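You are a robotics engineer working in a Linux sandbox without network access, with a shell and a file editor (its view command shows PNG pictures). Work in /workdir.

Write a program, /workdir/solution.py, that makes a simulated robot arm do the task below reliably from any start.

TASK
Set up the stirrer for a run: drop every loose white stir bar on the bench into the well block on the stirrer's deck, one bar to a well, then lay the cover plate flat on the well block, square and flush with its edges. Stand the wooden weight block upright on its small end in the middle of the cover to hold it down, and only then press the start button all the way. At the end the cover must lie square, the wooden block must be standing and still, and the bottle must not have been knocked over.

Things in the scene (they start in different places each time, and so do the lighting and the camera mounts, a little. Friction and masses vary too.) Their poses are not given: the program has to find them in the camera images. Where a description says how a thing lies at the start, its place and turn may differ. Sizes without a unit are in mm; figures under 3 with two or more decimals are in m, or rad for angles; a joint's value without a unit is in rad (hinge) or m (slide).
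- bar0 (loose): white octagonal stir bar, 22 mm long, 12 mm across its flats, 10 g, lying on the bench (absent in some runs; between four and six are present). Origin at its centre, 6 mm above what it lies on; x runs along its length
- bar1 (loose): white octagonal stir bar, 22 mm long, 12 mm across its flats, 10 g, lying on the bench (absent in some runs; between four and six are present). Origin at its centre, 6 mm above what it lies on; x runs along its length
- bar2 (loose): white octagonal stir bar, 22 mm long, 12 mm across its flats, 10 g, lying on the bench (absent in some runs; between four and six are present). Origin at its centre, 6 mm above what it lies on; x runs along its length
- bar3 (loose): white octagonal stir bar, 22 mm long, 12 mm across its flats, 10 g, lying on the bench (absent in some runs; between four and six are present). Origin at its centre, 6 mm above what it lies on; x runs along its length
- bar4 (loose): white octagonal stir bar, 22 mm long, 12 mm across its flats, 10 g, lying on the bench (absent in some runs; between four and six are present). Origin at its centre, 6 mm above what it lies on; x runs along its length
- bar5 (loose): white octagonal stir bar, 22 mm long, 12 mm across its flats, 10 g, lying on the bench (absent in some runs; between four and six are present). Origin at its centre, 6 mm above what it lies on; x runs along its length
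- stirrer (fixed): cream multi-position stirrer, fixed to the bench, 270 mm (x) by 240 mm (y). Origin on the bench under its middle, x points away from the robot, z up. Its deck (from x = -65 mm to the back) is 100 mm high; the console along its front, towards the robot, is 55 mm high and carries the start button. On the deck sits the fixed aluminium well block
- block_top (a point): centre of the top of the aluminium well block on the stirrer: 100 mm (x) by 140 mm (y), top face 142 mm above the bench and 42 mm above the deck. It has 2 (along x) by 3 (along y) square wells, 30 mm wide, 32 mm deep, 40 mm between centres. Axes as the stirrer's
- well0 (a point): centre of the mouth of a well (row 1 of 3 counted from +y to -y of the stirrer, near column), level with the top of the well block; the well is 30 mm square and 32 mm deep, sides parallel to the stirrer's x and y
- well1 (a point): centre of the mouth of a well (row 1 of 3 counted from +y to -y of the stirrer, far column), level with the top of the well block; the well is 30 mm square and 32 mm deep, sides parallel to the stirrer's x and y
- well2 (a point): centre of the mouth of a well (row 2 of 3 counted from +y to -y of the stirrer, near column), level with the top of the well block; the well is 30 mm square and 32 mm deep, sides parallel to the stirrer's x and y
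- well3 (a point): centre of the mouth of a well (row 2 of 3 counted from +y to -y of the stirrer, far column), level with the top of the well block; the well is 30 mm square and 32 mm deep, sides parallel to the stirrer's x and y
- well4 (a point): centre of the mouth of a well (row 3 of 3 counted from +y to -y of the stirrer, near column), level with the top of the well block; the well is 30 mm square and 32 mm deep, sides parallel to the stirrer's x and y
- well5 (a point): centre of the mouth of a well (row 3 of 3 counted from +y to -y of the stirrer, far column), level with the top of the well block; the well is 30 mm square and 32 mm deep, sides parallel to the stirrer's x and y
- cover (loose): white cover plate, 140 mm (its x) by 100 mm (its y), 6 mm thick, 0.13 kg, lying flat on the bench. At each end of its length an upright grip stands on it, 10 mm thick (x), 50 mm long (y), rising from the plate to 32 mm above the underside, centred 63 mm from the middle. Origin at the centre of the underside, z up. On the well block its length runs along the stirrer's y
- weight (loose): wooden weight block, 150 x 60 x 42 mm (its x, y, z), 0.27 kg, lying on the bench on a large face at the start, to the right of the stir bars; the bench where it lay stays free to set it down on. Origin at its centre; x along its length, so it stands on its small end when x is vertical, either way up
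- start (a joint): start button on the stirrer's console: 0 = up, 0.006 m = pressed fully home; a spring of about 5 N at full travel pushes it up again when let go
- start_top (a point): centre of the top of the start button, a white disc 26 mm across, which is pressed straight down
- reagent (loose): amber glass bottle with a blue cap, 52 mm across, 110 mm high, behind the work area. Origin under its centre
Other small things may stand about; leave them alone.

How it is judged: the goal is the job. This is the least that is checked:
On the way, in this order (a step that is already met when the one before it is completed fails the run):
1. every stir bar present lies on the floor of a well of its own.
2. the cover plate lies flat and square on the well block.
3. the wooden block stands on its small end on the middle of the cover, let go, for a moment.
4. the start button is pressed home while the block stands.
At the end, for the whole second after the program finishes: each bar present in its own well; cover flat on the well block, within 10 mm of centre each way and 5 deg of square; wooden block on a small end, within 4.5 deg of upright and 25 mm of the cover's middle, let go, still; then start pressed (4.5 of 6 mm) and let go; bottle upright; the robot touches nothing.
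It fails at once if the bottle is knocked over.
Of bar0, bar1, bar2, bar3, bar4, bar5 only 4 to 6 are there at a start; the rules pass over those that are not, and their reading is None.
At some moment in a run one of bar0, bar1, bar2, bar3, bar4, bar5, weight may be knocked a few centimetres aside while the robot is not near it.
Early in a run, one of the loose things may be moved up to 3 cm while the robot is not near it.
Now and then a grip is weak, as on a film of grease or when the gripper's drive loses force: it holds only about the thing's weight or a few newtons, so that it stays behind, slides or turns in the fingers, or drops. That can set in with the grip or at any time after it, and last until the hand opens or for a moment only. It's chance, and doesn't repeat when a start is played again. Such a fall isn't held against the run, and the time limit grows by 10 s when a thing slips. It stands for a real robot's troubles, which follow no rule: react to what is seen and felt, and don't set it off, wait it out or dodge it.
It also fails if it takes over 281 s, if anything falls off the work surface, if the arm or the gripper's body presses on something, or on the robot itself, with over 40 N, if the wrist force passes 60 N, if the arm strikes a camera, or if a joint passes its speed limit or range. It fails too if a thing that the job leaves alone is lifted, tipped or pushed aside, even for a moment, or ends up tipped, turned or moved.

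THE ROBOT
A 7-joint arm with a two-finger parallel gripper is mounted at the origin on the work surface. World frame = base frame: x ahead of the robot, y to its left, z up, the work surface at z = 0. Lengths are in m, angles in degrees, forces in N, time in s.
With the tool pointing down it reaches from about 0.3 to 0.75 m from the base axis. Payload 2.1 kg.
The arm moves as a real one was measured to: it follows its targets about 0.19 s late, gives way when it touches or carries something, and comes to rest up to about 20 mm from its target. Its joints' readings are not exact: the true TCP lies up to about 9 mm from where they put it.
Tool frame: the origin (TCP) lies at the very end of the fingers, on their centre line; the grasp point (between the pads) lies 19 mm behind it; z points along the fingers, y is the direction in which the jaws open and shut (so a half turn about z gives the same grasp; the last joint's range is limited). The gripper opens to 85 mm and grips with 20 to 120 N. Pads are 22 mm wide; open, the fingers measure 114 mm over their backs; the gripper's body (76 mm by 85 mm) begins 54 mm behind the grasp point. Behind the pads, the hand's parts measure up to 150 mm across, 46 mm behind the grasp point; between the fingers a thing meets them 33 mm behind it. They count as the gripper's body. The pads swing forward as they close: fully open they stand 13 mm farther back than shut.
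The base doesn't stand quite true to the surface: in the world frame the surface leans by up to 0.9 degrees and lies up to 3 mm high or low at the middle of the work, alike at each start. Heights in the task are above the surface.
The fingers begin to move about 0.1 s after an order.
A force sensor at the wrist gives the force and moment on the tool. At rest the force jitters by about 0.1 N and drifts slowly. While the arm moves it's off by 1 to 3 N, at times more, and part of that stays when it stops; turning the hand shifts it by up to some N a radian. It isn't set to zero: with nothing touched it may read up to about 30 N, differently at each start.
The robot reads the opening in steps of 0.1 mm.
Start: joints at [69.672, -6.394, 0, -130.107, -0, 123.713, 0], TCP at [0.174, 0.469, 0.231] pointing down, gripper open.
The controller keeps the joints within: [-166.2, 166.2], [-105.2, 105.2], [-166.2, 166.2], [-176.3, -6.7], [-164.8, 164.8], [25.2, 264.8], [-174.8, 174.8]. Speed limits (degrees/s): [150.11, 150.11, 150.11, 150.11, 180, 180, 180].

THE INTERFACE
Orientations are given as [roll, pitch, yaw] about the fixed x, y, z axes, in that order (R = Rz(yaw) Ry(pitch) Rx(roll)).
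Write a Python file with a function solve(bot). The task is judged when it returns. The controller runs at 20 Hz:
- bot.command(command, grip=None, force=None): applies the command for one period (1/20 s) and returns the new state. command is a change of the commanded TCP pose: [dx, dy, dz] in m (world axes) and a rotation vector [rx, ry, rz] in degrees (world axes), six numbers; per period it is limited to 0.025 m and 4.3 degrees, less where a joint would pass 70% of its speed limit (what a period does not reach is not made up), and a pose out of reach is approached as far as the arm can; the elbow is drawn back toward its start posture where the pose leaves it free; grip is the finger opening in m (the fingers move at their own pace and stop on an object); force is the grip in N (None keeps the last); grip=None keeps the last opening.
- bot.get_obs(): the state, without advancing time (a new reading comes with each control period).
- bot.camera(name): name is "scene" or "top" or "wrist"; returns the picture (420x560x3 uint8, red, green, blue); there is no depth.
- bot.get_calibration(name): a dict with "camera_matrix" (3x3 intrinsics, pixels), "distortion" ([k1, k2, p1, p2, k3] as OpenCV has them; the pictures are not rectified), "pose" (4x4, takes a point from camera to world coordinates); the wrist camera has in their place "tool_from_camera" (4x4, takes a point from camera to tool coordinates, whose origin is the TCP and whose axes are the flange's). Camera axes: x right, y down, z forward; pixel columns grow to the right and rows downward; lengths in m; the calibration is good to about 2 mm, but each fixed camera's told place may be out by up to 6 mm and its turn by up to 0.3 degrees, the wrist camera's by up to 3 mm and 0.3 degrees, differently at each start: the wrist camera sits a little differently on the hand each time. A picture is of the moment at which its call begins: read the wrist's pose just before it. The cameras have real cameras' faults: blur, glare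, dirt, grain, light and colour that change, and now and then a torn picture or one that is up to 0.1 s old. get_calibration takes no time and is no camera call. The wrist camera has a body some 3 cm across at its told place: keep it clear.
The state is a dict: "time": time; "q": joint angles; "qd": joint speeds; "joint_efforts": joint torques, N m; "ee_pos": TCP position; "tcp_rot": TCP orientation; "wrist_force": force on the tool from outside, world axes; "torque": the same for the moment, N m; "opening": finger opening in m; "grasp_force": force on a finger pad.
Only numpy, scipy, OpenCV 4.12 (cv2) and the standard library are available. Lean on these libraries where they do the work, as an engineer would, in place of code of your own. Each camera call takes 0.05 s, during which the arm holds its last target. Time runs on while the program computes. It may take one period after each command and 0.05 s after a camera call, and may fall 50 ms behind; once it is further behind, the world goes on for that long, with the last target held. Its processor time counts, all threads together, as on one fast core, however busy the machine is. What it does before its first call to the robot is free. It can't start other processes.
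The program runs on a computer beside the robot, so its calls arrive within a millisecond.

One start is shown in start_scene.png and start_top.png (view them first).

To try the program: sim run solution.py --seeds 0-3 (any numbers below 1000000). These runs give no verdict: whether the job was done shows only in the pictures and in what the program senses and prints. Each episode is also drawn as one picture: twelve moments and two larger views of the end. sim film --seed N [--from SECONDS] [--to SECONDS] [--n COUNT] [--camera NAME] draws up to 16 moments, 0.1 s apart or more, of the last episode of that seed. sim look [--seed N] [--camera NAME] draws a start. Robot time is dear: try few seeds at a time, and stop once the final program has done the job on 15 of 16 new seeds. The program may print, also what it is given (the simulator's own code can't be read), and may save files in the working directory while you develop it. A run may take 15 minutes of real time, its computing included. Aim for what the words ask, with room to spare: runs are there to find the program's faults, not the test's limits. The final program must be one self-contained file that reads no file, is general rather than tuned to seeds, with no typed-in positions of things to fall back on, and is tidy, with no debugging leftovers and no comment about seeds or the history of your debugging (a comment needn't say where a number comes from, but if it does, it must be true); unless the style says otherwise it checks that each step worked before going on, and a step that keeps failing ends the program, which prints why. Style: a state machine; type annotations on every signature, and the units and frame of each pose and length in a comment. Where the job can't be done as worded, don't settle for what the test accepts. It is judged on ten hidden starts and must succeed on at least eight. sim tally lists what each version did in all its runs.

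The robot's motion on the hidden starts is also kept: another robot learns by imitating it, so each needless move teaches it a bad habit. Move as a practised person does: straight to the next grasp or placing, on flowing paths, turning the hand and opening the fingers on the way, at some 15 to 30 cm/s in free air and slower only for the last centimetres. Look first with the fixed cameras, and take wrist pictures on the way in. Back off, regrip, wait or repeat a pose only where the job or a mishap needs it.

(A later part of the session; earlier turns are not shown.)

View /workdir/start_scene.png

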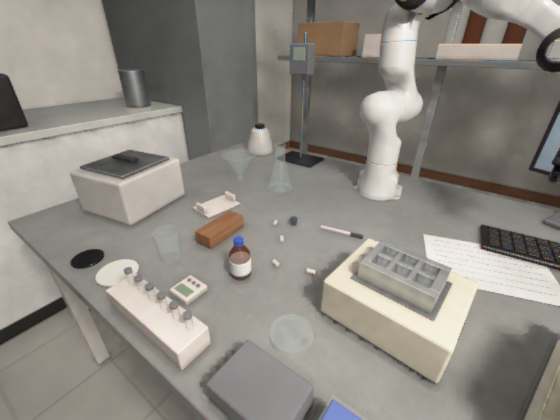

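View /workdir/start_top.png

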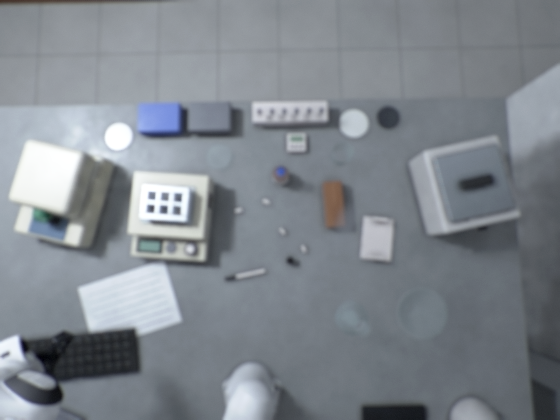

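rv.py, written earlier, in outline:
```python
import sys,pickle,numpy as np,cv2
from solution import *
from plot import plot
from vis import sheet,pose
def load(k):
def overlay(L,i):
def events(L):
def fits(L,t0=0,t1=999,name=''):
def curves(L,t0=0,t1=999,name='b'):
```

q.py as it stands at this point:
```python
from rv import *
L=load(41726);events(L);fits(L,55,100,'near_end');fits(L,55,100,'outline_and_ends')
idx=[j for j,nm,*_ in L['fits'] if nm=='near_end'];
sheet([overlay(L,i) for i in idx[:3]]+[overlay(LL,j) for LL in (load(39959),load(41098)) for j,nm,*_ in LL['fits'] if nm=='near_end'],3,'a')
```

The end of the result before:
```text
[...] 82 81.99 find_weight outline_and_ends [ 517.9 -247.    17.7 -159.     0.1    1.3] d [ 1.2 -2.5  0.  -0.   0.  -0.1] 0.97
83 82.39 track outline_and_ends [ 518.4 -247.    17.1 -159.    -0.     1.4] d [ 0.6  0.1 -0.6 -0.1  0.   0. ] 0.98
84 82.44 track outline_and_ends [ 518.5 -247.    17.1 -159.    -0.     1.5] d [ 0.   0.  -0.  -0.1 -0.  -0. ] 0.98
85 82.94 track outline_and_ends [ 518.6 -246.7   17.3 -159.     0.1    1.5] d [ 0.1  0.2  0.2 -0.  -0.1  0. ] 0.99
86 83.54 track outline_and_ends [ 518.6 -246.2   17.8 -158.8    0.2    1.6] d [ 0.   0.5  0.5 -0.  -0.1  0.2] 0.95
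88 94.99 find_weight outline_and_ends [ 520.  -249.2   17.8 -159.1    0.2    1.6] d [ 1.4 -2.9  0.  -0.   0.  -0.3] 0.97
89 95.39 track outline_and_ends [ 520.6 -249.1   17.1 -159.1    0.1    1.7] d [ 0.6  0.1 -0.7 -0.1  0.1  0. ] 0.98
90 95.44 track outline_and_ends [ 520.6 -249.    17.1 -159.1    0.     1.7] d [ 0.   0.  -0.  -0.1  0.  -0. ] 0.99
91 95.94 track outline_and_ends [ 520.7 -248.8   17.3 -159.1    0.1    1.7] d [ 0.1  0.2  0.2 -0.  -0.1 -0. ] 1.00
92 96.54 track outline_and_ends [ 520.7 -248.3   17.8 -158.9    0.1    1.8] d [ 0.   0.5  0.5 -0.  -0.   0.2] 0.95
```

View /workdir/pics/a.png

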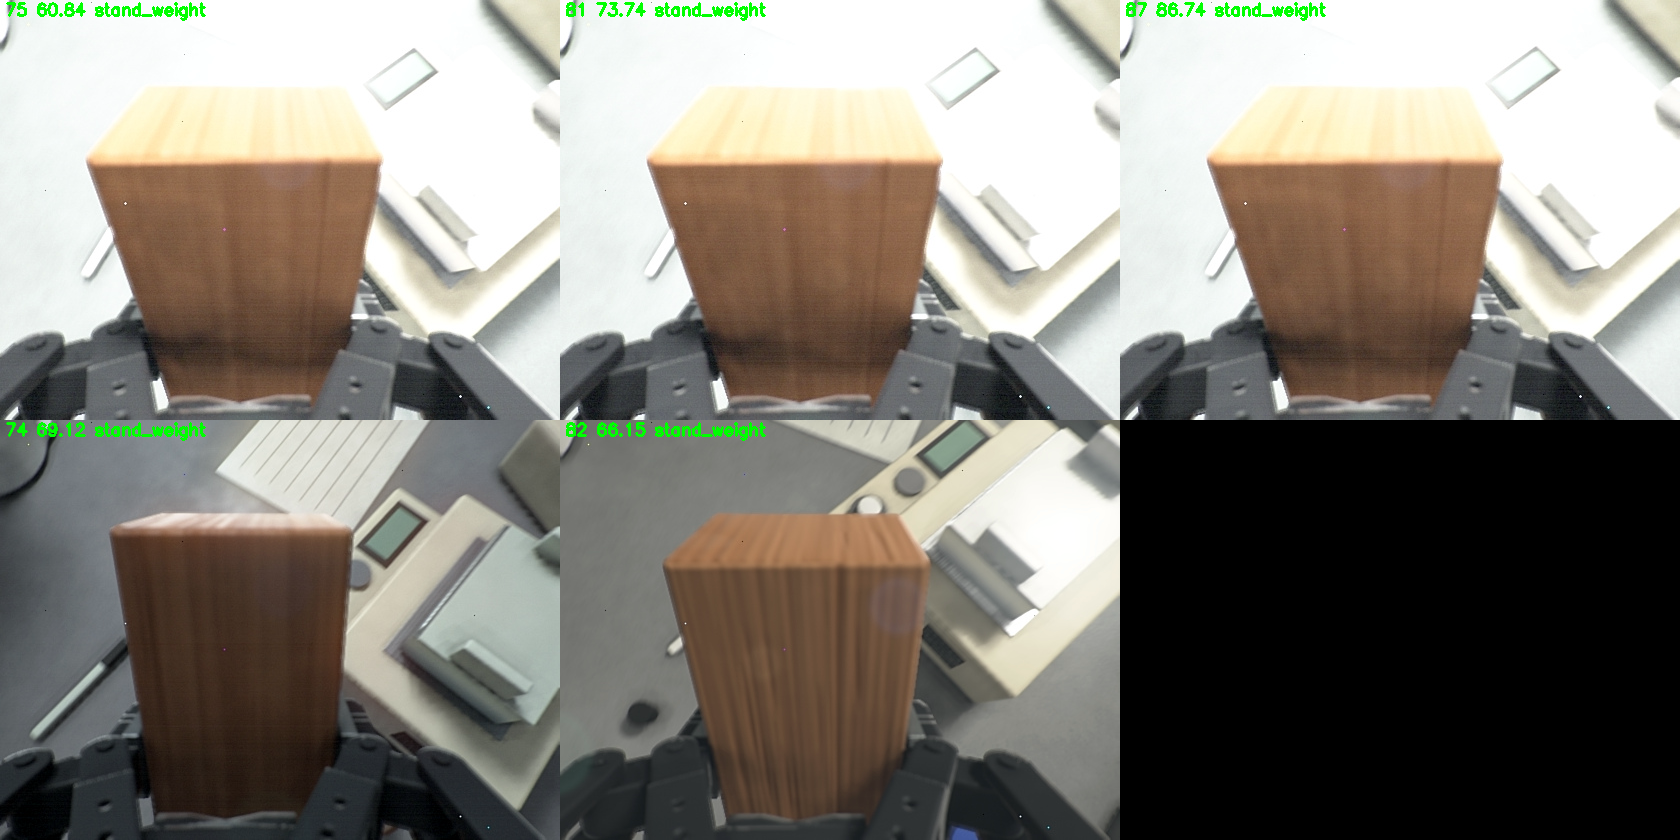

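```bash
cd /workdir && cat > q.py <<'E'
from rv import *
out=[]
for k in (41726,39959,41098):
    L=load(k)
    j,nm,ch,cams,g,T,q,c=[f for f in L['fits'] if f[1]=='near_end'][0]
    im=L['pics'][j][2].copy();v=View(im,L['cal']['wrist'],cams[0]);print(pose(g),pose(T),q)
    w=cv2.cvtColor(np.uint8(np.clip(v.wood*300+40,0,255)),cv2.COLOR_GRAY2RGB)
    for X,col in((g,(0,255,0)),(T,(255,0,0))):
        E=WEIGHT.outline_and_ends(relative(X,cams[0][:3,3]))
        for u in v.project(apply(X,E[:,:3])):cv2.circle(w,np.int32(u),1,col,-1)
    out.append(w)
sheet(out,3,'a')
E
python3 q.py | tail -70
```

View /workdir/pics/a.png

```text
[ -0.9   0.  -14.7 180.   20.  180. ] [ 20.8   0.4 -12.1 180.   20.  180. ] 0.3157894736842105
[   0.4    0.   -12.5    0.    -5.  -180. ] [   4.7    0.4  -17.7    0.    -5.  -180. ] 0.6115702479338843
[  0.5   0.  -12.4  -0.  -15.  180. ] [  0.2  -0.1 -19.2  -0.  -15.  180. ] 0.7603305785123967
```

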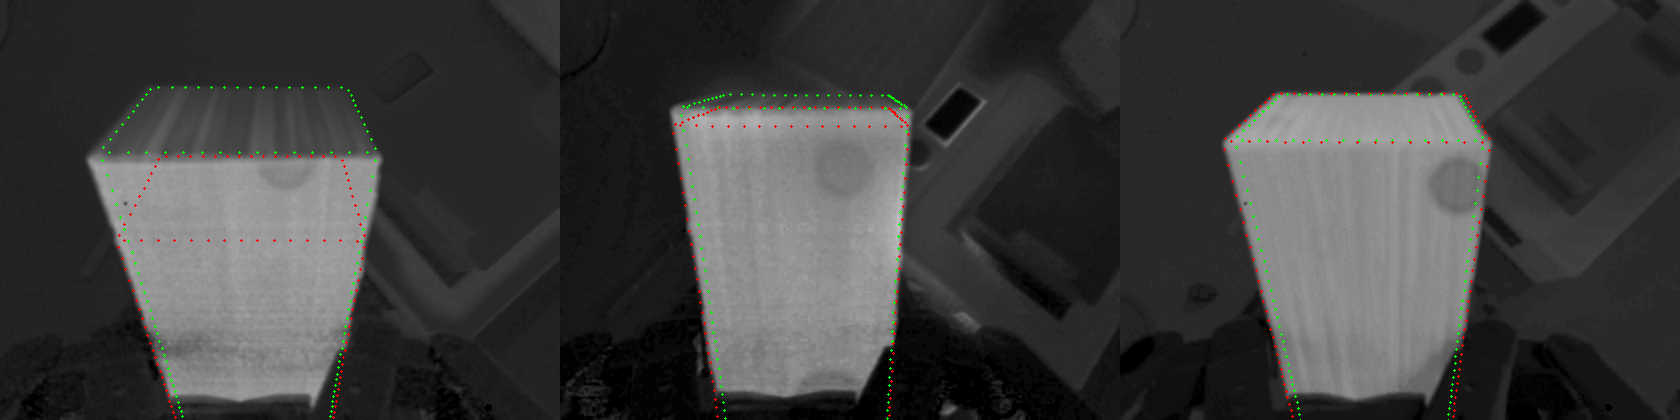

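```bash
cd /workdir && cat > q.py <<'E'
from rv import *
for k,t0 in((39959,42),(41098,48),(42401,44)):
    L=load(k);print(k)
    for e in L['ev']:
        if e[0]>t0:print('%.2f'%e[0],e[1])
    fits(L,t0,t0+40 if k!=42401 else 53)
L=load(39959);curves(L,44,50,'b');L=load(41098);curves(L,53,61,'c');show(L,52,62,name='a',sc=.7)
cv2.imwrite('pics/b.png',np.hstack([cv2.imread('pics/b.png'),cv2.imread('pics/c.png')]))
L=load(42401);show(L,47,60,name='c',sc=.7)
E
python3 q.py
```

View /workdir/pics/a.png

View /workdir/pics/b.png

View /workdir/pics/c.png

```text
39959
43.67 lay_cover
48.27 feel True at [0.5851 0.3274 0.153 ] dz 10.2
48.27 find_cover
55.12 feel True at [ 0.5825 -0.4785  0.0137] dz -0.7
56.17 pick_cover
57.57 lay_cover
62.47 feel True at [0.5869 0.3281 0.1581] dz 4.8
62.77 pick_weight
66.92 stand_weight
71.52 feel True at [0.5841 0.2892 0.2155] dz -4.3
71.87 press_start
57 42.12 track_cover cover_edges [ 517.5 -487.3    3.5    5.9   -0.    -0.3] d [-1.1 -0.4  0.1 -0.2 -0.  -0.1] 0.97
58 42.87 track_cover cover_edges [ 519.1 -484.5    4.4    6.1   -0.    -0.3] d [ 1.5  2.8  0.9 -0.1 -0.   0.2] 0.97
59 46.57 check_hold cover_edges [  -0.3   62.8    4.8  -90.2    0.  -179.6] d [ 0.7  0.  -5.9  0.  -0.2 -0.4] 1.00
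60 47.82 track_stirrer stirrer_edges [595.6 266.4 137.9   9.5   0.6   0.3] d [ 2.8 -0.3 -0.1  0.2  0.6 -0.2] 0.95
61 48.12 track_stirrer stirrer_edges [595.5 266.7 138.    9.6   0.5   0.2] d [1.6 0.1 0.  0.1 0.5 0. ] 0.85
62 56.12 track_cover cover_edges [ 519.  -488.5    2.4    5.9   -0.    -0.4] d [-0.1 -4.  -2.  -0.1 -0.  -0.1] 0.96
63 56.17 track_cover cover_edges [ 518.9 -488.7    2.3    6.     0.    -0.6] d [-0.1 -0.2 -0.2 -0.1  0.   0.1] 0.94
64 56.22 track_cover cover_edges [ 518.9 -488.7    2.1    6.1    0.    -0.7] d [-0.1 -0.  -0.2 -0.1 -0.   0. ] 0.97
65 56.72 track_cover cover_edges [ 519.3 -488.     3.4    6.1    0.    -0.8] d [ 0.4  0.7  1.3 -0.   0.   0. ] 0.95
66 60.47 check_hold cover_edges [  -0.5   63.    14.5  -90.2   -0.  -179.8] d [-0.3 -0.6  4.   0.  -0.1 -0.3] 1.00
67 61.72 track_stirrer stirrer_edges [595.9 266.1 137.7   9.4   0.6   0.3] d [ 0.6 -0.6 -0.2  0.2  0.6 -0.2] 0.95
68 62.02 track_stirrer stirrer_edges [595.6 266.5 138.8   9.6   0.5   0.1] d [0.1 0.  0.9 0.  0.5 0. ] 0.85
69 62.72 track_stirrer stirrer_edges [595.5 266.7 139.6   9.9   0.6  -0. ] d [-0.1  0.2  0.9 -0.1  0.5  0.4] 0.89
69 62.72 track_cover cover_edges [597.4 265.4 145.8  99.6   0.1  -0. ] d [ 0.7 -0.5  2.3 -0.1 -0.   0. ] 0.96
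70 64.77 track outline_and_ends [ 529.6 -159.3   15.7   -6.    -0.4   -0.2] d [ 2.6 -1.7 -2.8 -0.3 -0.4  0.2] 1.00
71 65.27 track outline_and_ends [ 527.1 -156.1   17.5   -6.2   -0.6   -0.3] d [-2.5  3.2  1.8 -0.1 -0.1 -0.1] 1.00
72 66.02 track outline_and_ends [ 526.8 -153.    17.1   -6.3   -0.6   -0.3] d [-0.3  3.1 -0.4 -0.  -0.1 -0.1] 1.00
73 66.57 track outline_and_ends [ 526.7 -152.2   17.5   -6.2   -0.7   -0.4] d [-0.2  0.8  0.4 -0.1 -0.   0.1] 1.00
74 69.12 check_weight_hold near_end [   4.7    0.4  -17.7    0.    -5.  -180. ] d [ 4.3  0.4 -5.2  0.   0.   0. ] 0.61
76 70.62 upright_weight outline [ 604.1  256.   240.9  157.3   89.2 -119.9] d [ 10.5 -10.9   1.    1.7   0.9  -3.1] 0.90
77 74.22 track_stirrer stirrer_edges [591.5 266.  136.5  10.    0.3  -0.1] d [-4.  -0.7 -3.  -0.1  0.3  0.1] 0.95
78 74.97 track_stirrer stirrer_edges [588.2 270.4 140.   10.3   0.1   0. ] d [-6.1  3.9  1.4  0.   0.1  0.3] 1.00
80 75.32 upright_weight outline [590.1 264.5 217.4  65.5  89.8 148.6] d [-5.3 -2.1 -3.1  0.2 -0.1 -3. ] 0.82
82 77.12 upright_weight outline [ 588.4  264.2  217.   161.2   89.3 -116.2] d [-7.1 -2.5 -3.5  0.2  0.7 -2.5] 0.89
41098
52.04 feel True at [0.5918 0.2853 0.1514] dz 1.6
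52.34 pick_weight
56.54 find_weight
57.09 find_weight
60.34 pick_weight
63.70 stand_weight
68.85 feel True at [0.5827 0.2452 0.2126] dz -6.6
69.20 press_start
64 49.54 check_hold cover_edges [  -0.5   62.4    9.7  -90.    -0.  -180. ] d [-1.3 -0.8 -0.   0.1 -0.2 -0.1] 0.98
65 50.79 track_stirrer stirrer_edges [581.9 224.3 136.4  -8.4   0.6   0.2] d [ 2.1  0.1 -2.   0.2  0.6 -0.2] 0.92
66 51.09 track_stirrer stirrer_edges [581.9 223.4 138.6  -8.    0.4   0.3] d [ 1.5 -0.9  0.7  0.4  0.4  0.1] 0.93
67 51.39 track_stirrer stirrer_edges [581.8 223.2 140.1  -8.    0.4   0.2] d [ 0.3 -0.3  1.6  0.2  0.4  0. ] 0.92
68 52.29 track_stirrer stirrer_edges [581.7 223.1 141.   -7.8   0.3   0. ] d [-0.1 -0.2  1.   0.1  0.3  0.3] 0.87
68 52.29 track_cover cover_edges [583.2 223.2 141.2  81.3   0.   -0.1] d [ 0.7 -0.4 -0.6  0.1 -0.  -0.5] 0.91
69 54.79 track outline_and_ends [ 573.9 -329.8   17.9   -2.    -0.3   -0. ] d [-1.1 -6.5 -0.8 -0.  -0.2  2.1] 0.93
70 55.34 track outline_and_ends [ 577.6 -333.8   17.9   -1.9   -0.2   -0. ] d [ 3.7 -4.   0.1  0.   0.   0.1] 0.00
71 56.09 track outline_and_ends [ 581.8 -315.1   18.5    5.6   -0.3   -0. ] d [ 7.9 14.6  0.6  0.  -0.   7.5] 0.01
77 60.29 find_weight outline [ 562.5 -278.8   30.5   -4.9    0.    90. ] d [-0.6 12.9  0.   0.   0.  -1. ] 0.65
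77 60.29 find_weight outline [ 561.9 -286.9   21.5   -3.6    0.     0. ] d [-2.3  6.4  0.   0.   0.   0.3] 1.00
77 60.29 find_weight cover_edges [585.2 222.6 141.2  81.3   0.   -0.1] d [ 2.  -0.5  0.  -0.   0.   0. ] 0.84
78 61.55 track outline_and_ends [ 567.6 -300.3   13.2   -3.9    0.1   -0. ] d [  5.8 -13.4  -8.2  -0.    0.1  -0.3] 0.94
79 62.10 track outline_and_ends [ 558.1 -292.5   17.3   -3.4    0.2   -0.1] d [-9.5  7.9  4.1 -0.1  0.1  0.5] 0.94
80 62.85 track outline_and_ends [ 558.7 -290.3   18.9   -3.4    0.1   -0.3] d [ 0.6  2.2  1.6 -0.1 -0.1 -0. ] 0.93
81 63.35 track outline_and_ends [ 558.6 -290.1   18.9   -3.5   -0.    -0.4] d [-0.1  0.2 -0.1 -0.1 -0.1 -0.1] 0.91
82 66.15 check_weight_hold near_end [  0.2  -0.1 -19.2  -0.  -15.  180. ] d [-0.3 -0.1 -6.7  0.   0.   0. ] 0.76
84 67.65 upright_weight outline [ 579.8  211.2  243.  -143.9   88.2  -48. ] d [  1.1 -10.5  -0.9   0.2   1.3   1.3] 1.00
85 71.50 track_stirrer stirrer_edges [579.2 224.4 139.1  -7.8   0.3  -0.1] d [-2.5  1.3 -1.8 -0.   0.3 -0. ] 0.93
86 72.25 track_stirrer stirrer_edges [576.7 228.6 139.8  -7.7   0.    0. ] d [-4.2  5.1 -0.6  0.   0.   0.1] 0.95
88 72.60 upright_weight outline [583.3 221.3 223.9  31.9  88.7 129.4] d [ 1.6 -1.8  1.9  0.7 -1.1  0.3] 0.97
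90 74.45 upright_weight outline [583.1 221.7 223.6  36.6  88.9 133.1] d [ 1.4 -1.4  1.6  0.7 -0.9  1.3] 0.98
42401
46.52 lay_cover
51.77 feel True at [0.5724 0.2884 0.1506] dz -1.0
52.07 find_cover
56.42 find_cover
59.37 find_cover
62.27 find_cover
65.25 find_cover
62 44.57 track_cover cover_edges [ 538.7 -397.7    2.6   18.7    0.1   -0.2] d [-7.5 -5.7  4.9 -0.2  0.   1.2] 0.99
63 44.92 track_cover cover_edges [ 537.5 -398.     2.    18.4    0.1   -0.3] d [-1.2 -0.3 -0.6 -0.1  0.  -0.3] 1.00
64 45.67 track_cover cover_edges [ 538.5 -395.2    2.7   18.6    0.2   -0.4] d [ 1.   2.8  0.7 -0.1  0.   0.2] 1.00
65 48.87 check_hold cover_edges [  0.6  62.7  12.8 -89.8   0.  180. ] d [ 0.4 -0.9  2.8 -0.1  0.1  0.4] 1.00
66 50.12 track_stirrer stirrer_edges [573.9 226.6 137.7   2.1   0.5   0.1] d [ 2.2 -0.1 -0.7  0.1  0.5  0. ] 0.86
67 50.42 track_stirrer stirrer_edges [574.1 226.7 139.    2.1   0.4   0. ] d [ 1.6 -0.   0.8  0.   0.4  0. ] 0.91
68 50.72 track_stirrer stirrer_edges [573.9 226.8 138.8   2.1   0.5   0.1] d [0.2 0.1 0.  0.  0.5 0.1] 0.95
69 52.02 track_stirrer stirrer_edges [573.7 227.  137.1   2.2   0.5   0. ] d [-0.3  0.2 -1.8 -0.   0.5  0.1] 0.96
69 52.02 track_cover cover_edges [569.2 225.9 140.6  92.8   0.3  -0.4] d [-6.5  0.2  2.4  0.  -0.   0.7] 0.87
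```

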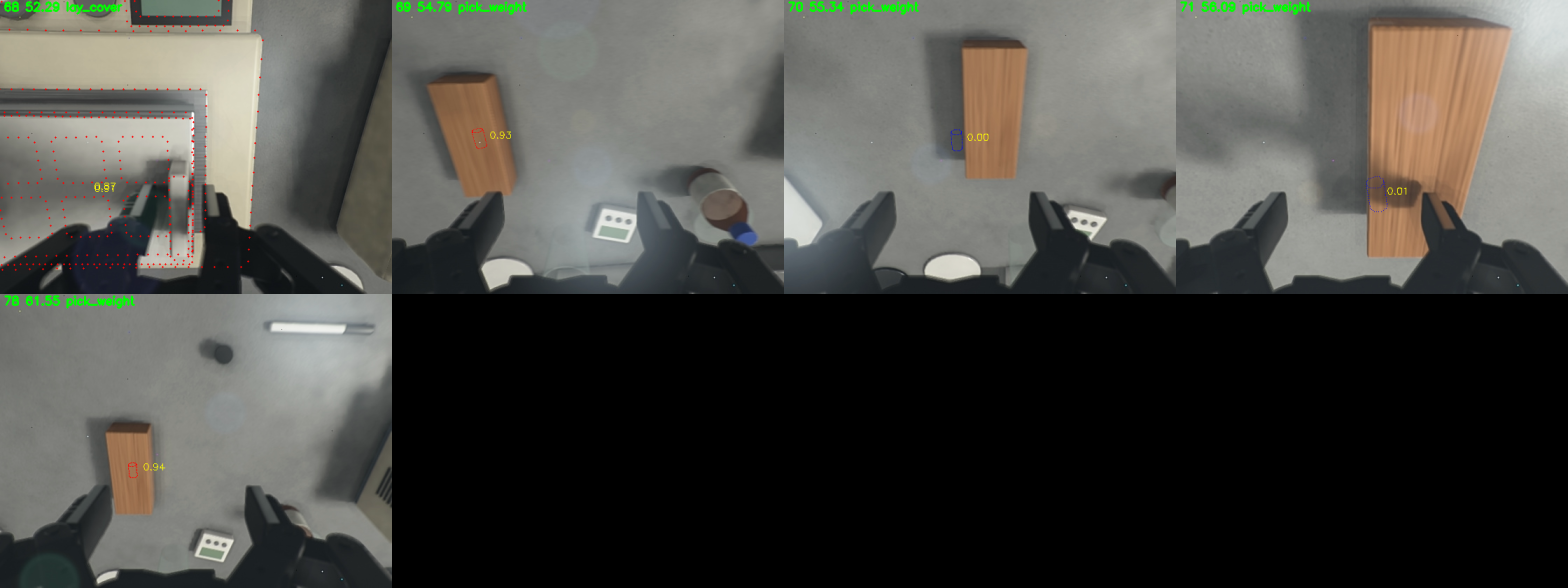

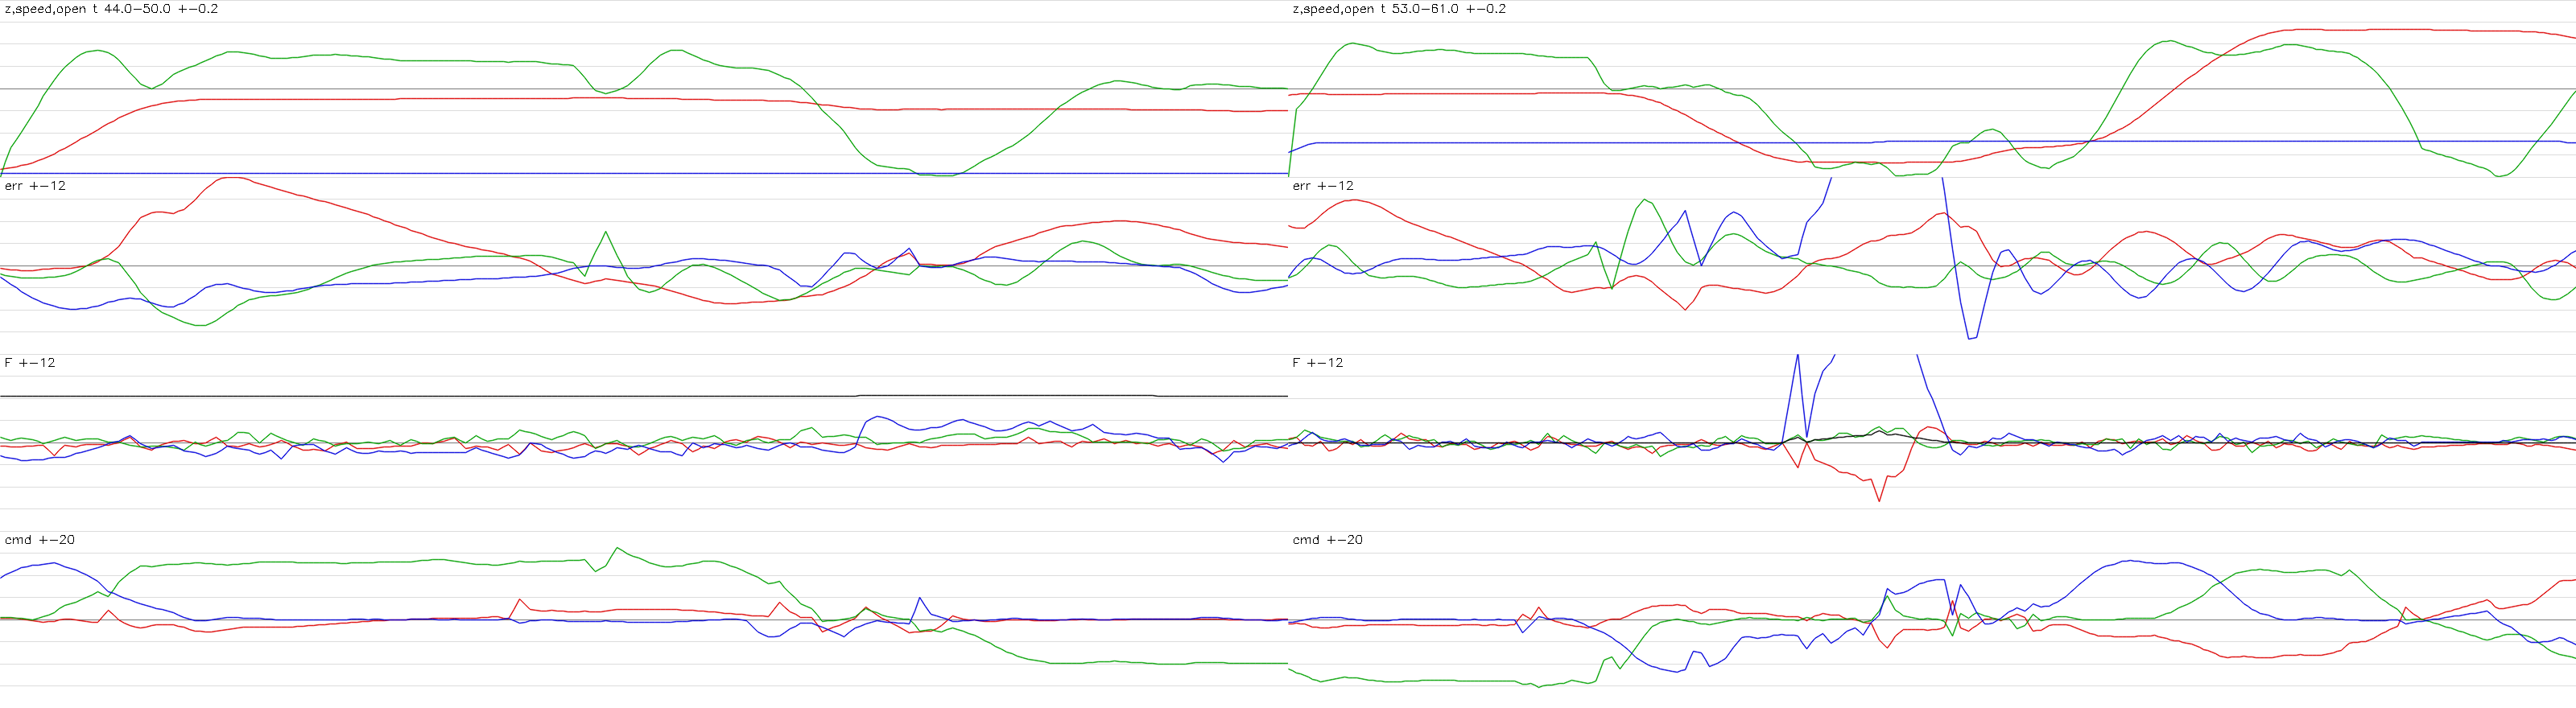

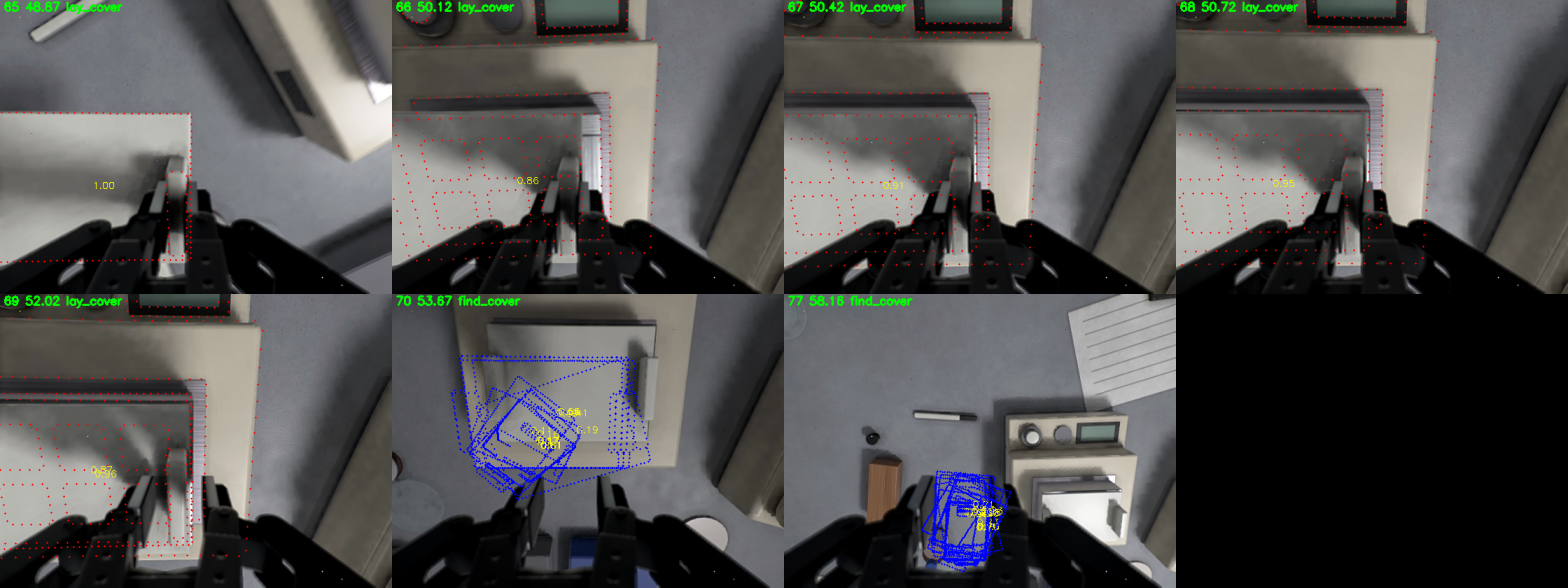

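```bash
cd /workdir && cat > q.py <<'E'
from rv import *
out=[]
for k,js in ((42401,(68,69,70)),(39959,(69,)),(41098,(68,)),(41726,(70,))):
  L=load(k)
  for j in js:
    n,o,im,cur,snap=L['pics'][j];tool=frame(o['ee_pos'],*o['tcp_rot'][::-1]);cam=tool@snap['mount'];v=View(im,L['cal']['wrist'],cam)
    im=cv2.resize(im,None,fx=1.5,fy=1.5)
    Ts=[(f[5],(255,0,0)) for f in L['fits'] if f[0]==j and f[1]=='cover_edges'][:1]+[(tool@snap['held'],(0,255,0))]
    print(k,j,pose(tool))
    for X,col in Ts:
        E=cover_edges(relative(X,cam[:3,3]))
        for u in v.project(apply(X,E[:,:3])):cv2.circle(im,np.int32(u*1.5),1,col,-1)
    out.append(im)
sheet(out,3,'a')
E
python3 q.py
```

View /workdir/pics/a.png

```text
42401 68 [570.6 288.2 155.5   2.1  -0.1 179.8]
42401 69 [ 573.3  288.7  152.4    2.4   -0.  -179.8]
42401 70 [628.7 227.3 238.6   2.3  -0.2 179.9]
39959 69 [586.6 328.4 156.7   9.1  -0.1 179.9]
41098 68 [592.1 284.3 150.9  -8.1  -0.1 179.9]
41726 70 [ 590.7  159.1  148.8   -9.4   -0.5 -179.7]
```

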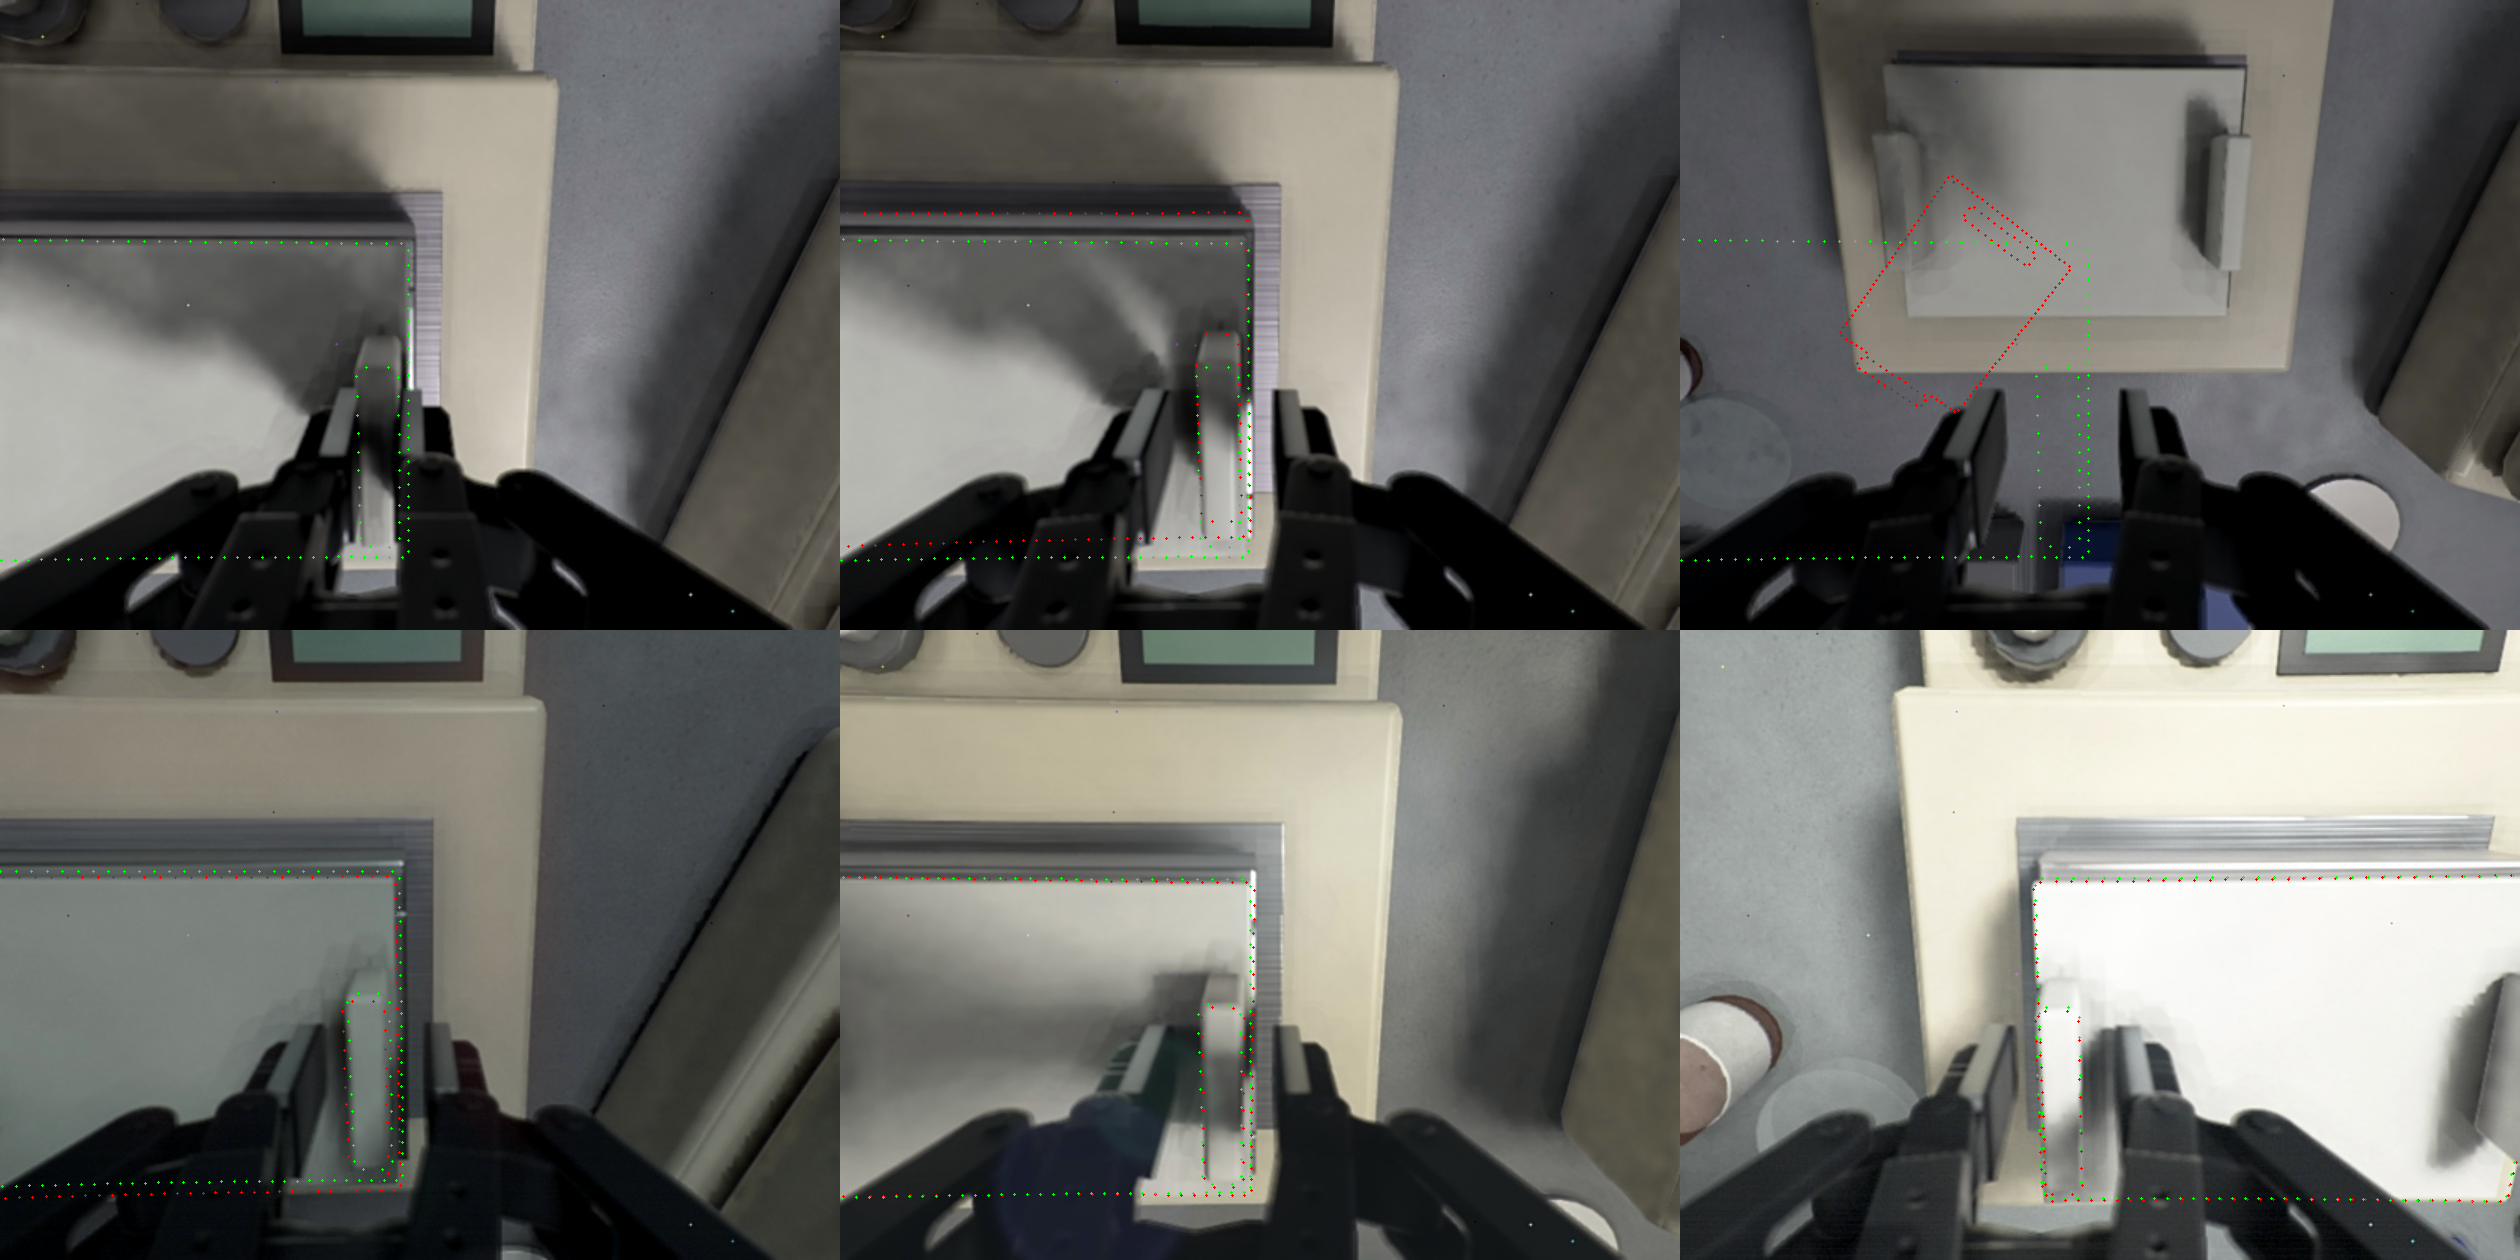

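```bash
cd /workdir && cat > q.py <<'E'
from rv import *
L=load(39959);events(L)
O=L['obs'];t=np.array([o[0]['time'] for o in O]);d=np.diff(t)
print([(round(t[i],1),round(d[i],2),O[i][4]) for i in np.nonzero(d>.11)[0]])
curves(L,0,22,'b');curves(L,62,80,'c')
cv2.imwrite('pics/b.png',np.vstack([cv2.imread('pics/b.png'),cv2.imread('pics/c.png')]))
E
python3 q.py; sim tally
```

View /workdir/pics/b.png

```text
0.30 enter
2.54 pick_bar
2.54 plan (0, -12, 0, 0.0) clr 12 at [0.559 0.042 0.004]
2.99 plan (0, -12, 0, 0.0) clr 12 at [0.574 0.025 0.004]
5.19 feel True at [0.5689 0.0341 0.0006] dz 1.4
5.54 drop_bar
8.24 pick_bar
8.24 plan (90, -12, 0, 0.0) clr 14 at [0.638 0.022 0.005]
9.48 plan (90, -12, 0, 0.0) clr 14 at [0.637 0.022 0.005]
11.73 feel True at [ 0.6325  0.0262 -0.    ] dz 0.3
12.08 drop_bar
14.98 pick_bar
14.98 plan (0, 0, 0, 0.0) clr 56 at [ 0.673 -0.04   0.005]
16.31 plan (0, 0, 0, 0.0) clr 48 at [ 0.69  -0.057  0.005]
18.51 feel True at [ 0.6831 -0.0513  0.0012] dz 2.6
18.86 drop_bar
22.01 pick_bar
22.01 plan (0, 0, 8, 0.0) clr 14 at [ 0.552 -0.221  0.008]
24.18 plan (0, 0, 8, 0.0) clr 15 at [ 0.556 -0.233  0.008]
26.28 feel True at [ 0.5529 -0.2292  0.0027] dz -1.2
26.63 drop_bar
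30.23 pick_bar
30.23 plan (0, 0, 0, 0.0) clr 45 at [ 0.369 -0.202  0.006]
32.60 plan (0, 0, 0, 0.0) clr 45 at [ 0.375 -0.215  0.006]
34.75 feel True at [ 0.3729 -0.2136 -0.0019] dz -1.6
35.10 drop_bar
38.65 pick_bar
38.65 pick_cover
43.67 lay_cover
48.27 feel True at [0.5851 0.3274 0.153 ] dz 10.2
48.27 find_cover
55.12 feel True at [ 0.5825 -0.4785  0.0137] dz -0.7
56.17 pick_cover
57.57 lay_cover
62.47 feel True at [0.5869 0.3281 0.1581] dz 4.8
62.77 pick_weight
66.92 stand_weight
71.52 feel True at [0.5841 0.2892 0.2155] dz -4.3
71.87 press_start
[(np.float64(8.1), np.float64(0.24), 'drop_bar'), (np.float64(14.9), np.float64(0.22), 'drop_bar'), (np.float64(21.9), np.float64(0.22), 'drop_bar'), (np.float64(30.1), np.float64(0.22), 'drop_bar'), (np.float64(38.6), np.float64(0.22), 'drop_bar'), (np.float64(56.1), np.float64(0.2), 'find_cover'), (np.float64(70.6), np.float64(0.15), 'stand_weight'), (np.float64(75.3), np.float64(0.15), 'press_start')]
version 1, probe0.py: 12 runs, on seeds 0-11; peak wrist force 0 N, highest fall 0 mm, largest shift of a thing to be left alone 0 mm
version 2, probe1.py: 2 runs, on seeds 0-1; peak wrist force 1 N, highest fall 0 mm, largest shift of a thing to be left alone 0 mm
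version 3, probe2.py: 16 runs, on seeds 0-15; peak wrist force 7 N, highest fall 0 mm, largest shift of a thing to be left alone 0 mm
version 4, dev.py: 1 runs, on seeds 0; peak wrist force 21 N, highest fall 12 mm, largest shift of a thing to be left alone 0 mm
version 5, dev.py: 4 runs, on seeds 0-3; peak wrist force 19 N, highest fall 34 mm, largest shift of a thing to be left alone 0 mm
version 6, dev.py: 4 runs, on seeds 0-3; peak wrist force 17 N, highest fall 22 mm, largest shift of a thing to be left alone 0 mm
version 7, dev.py: 4 runs, on seeds 0-3; peak wrist force 24 N, highest fall 22 mm, largest shift of a thing to be left alone 0 mm
The program as it stands hasn't run.
```

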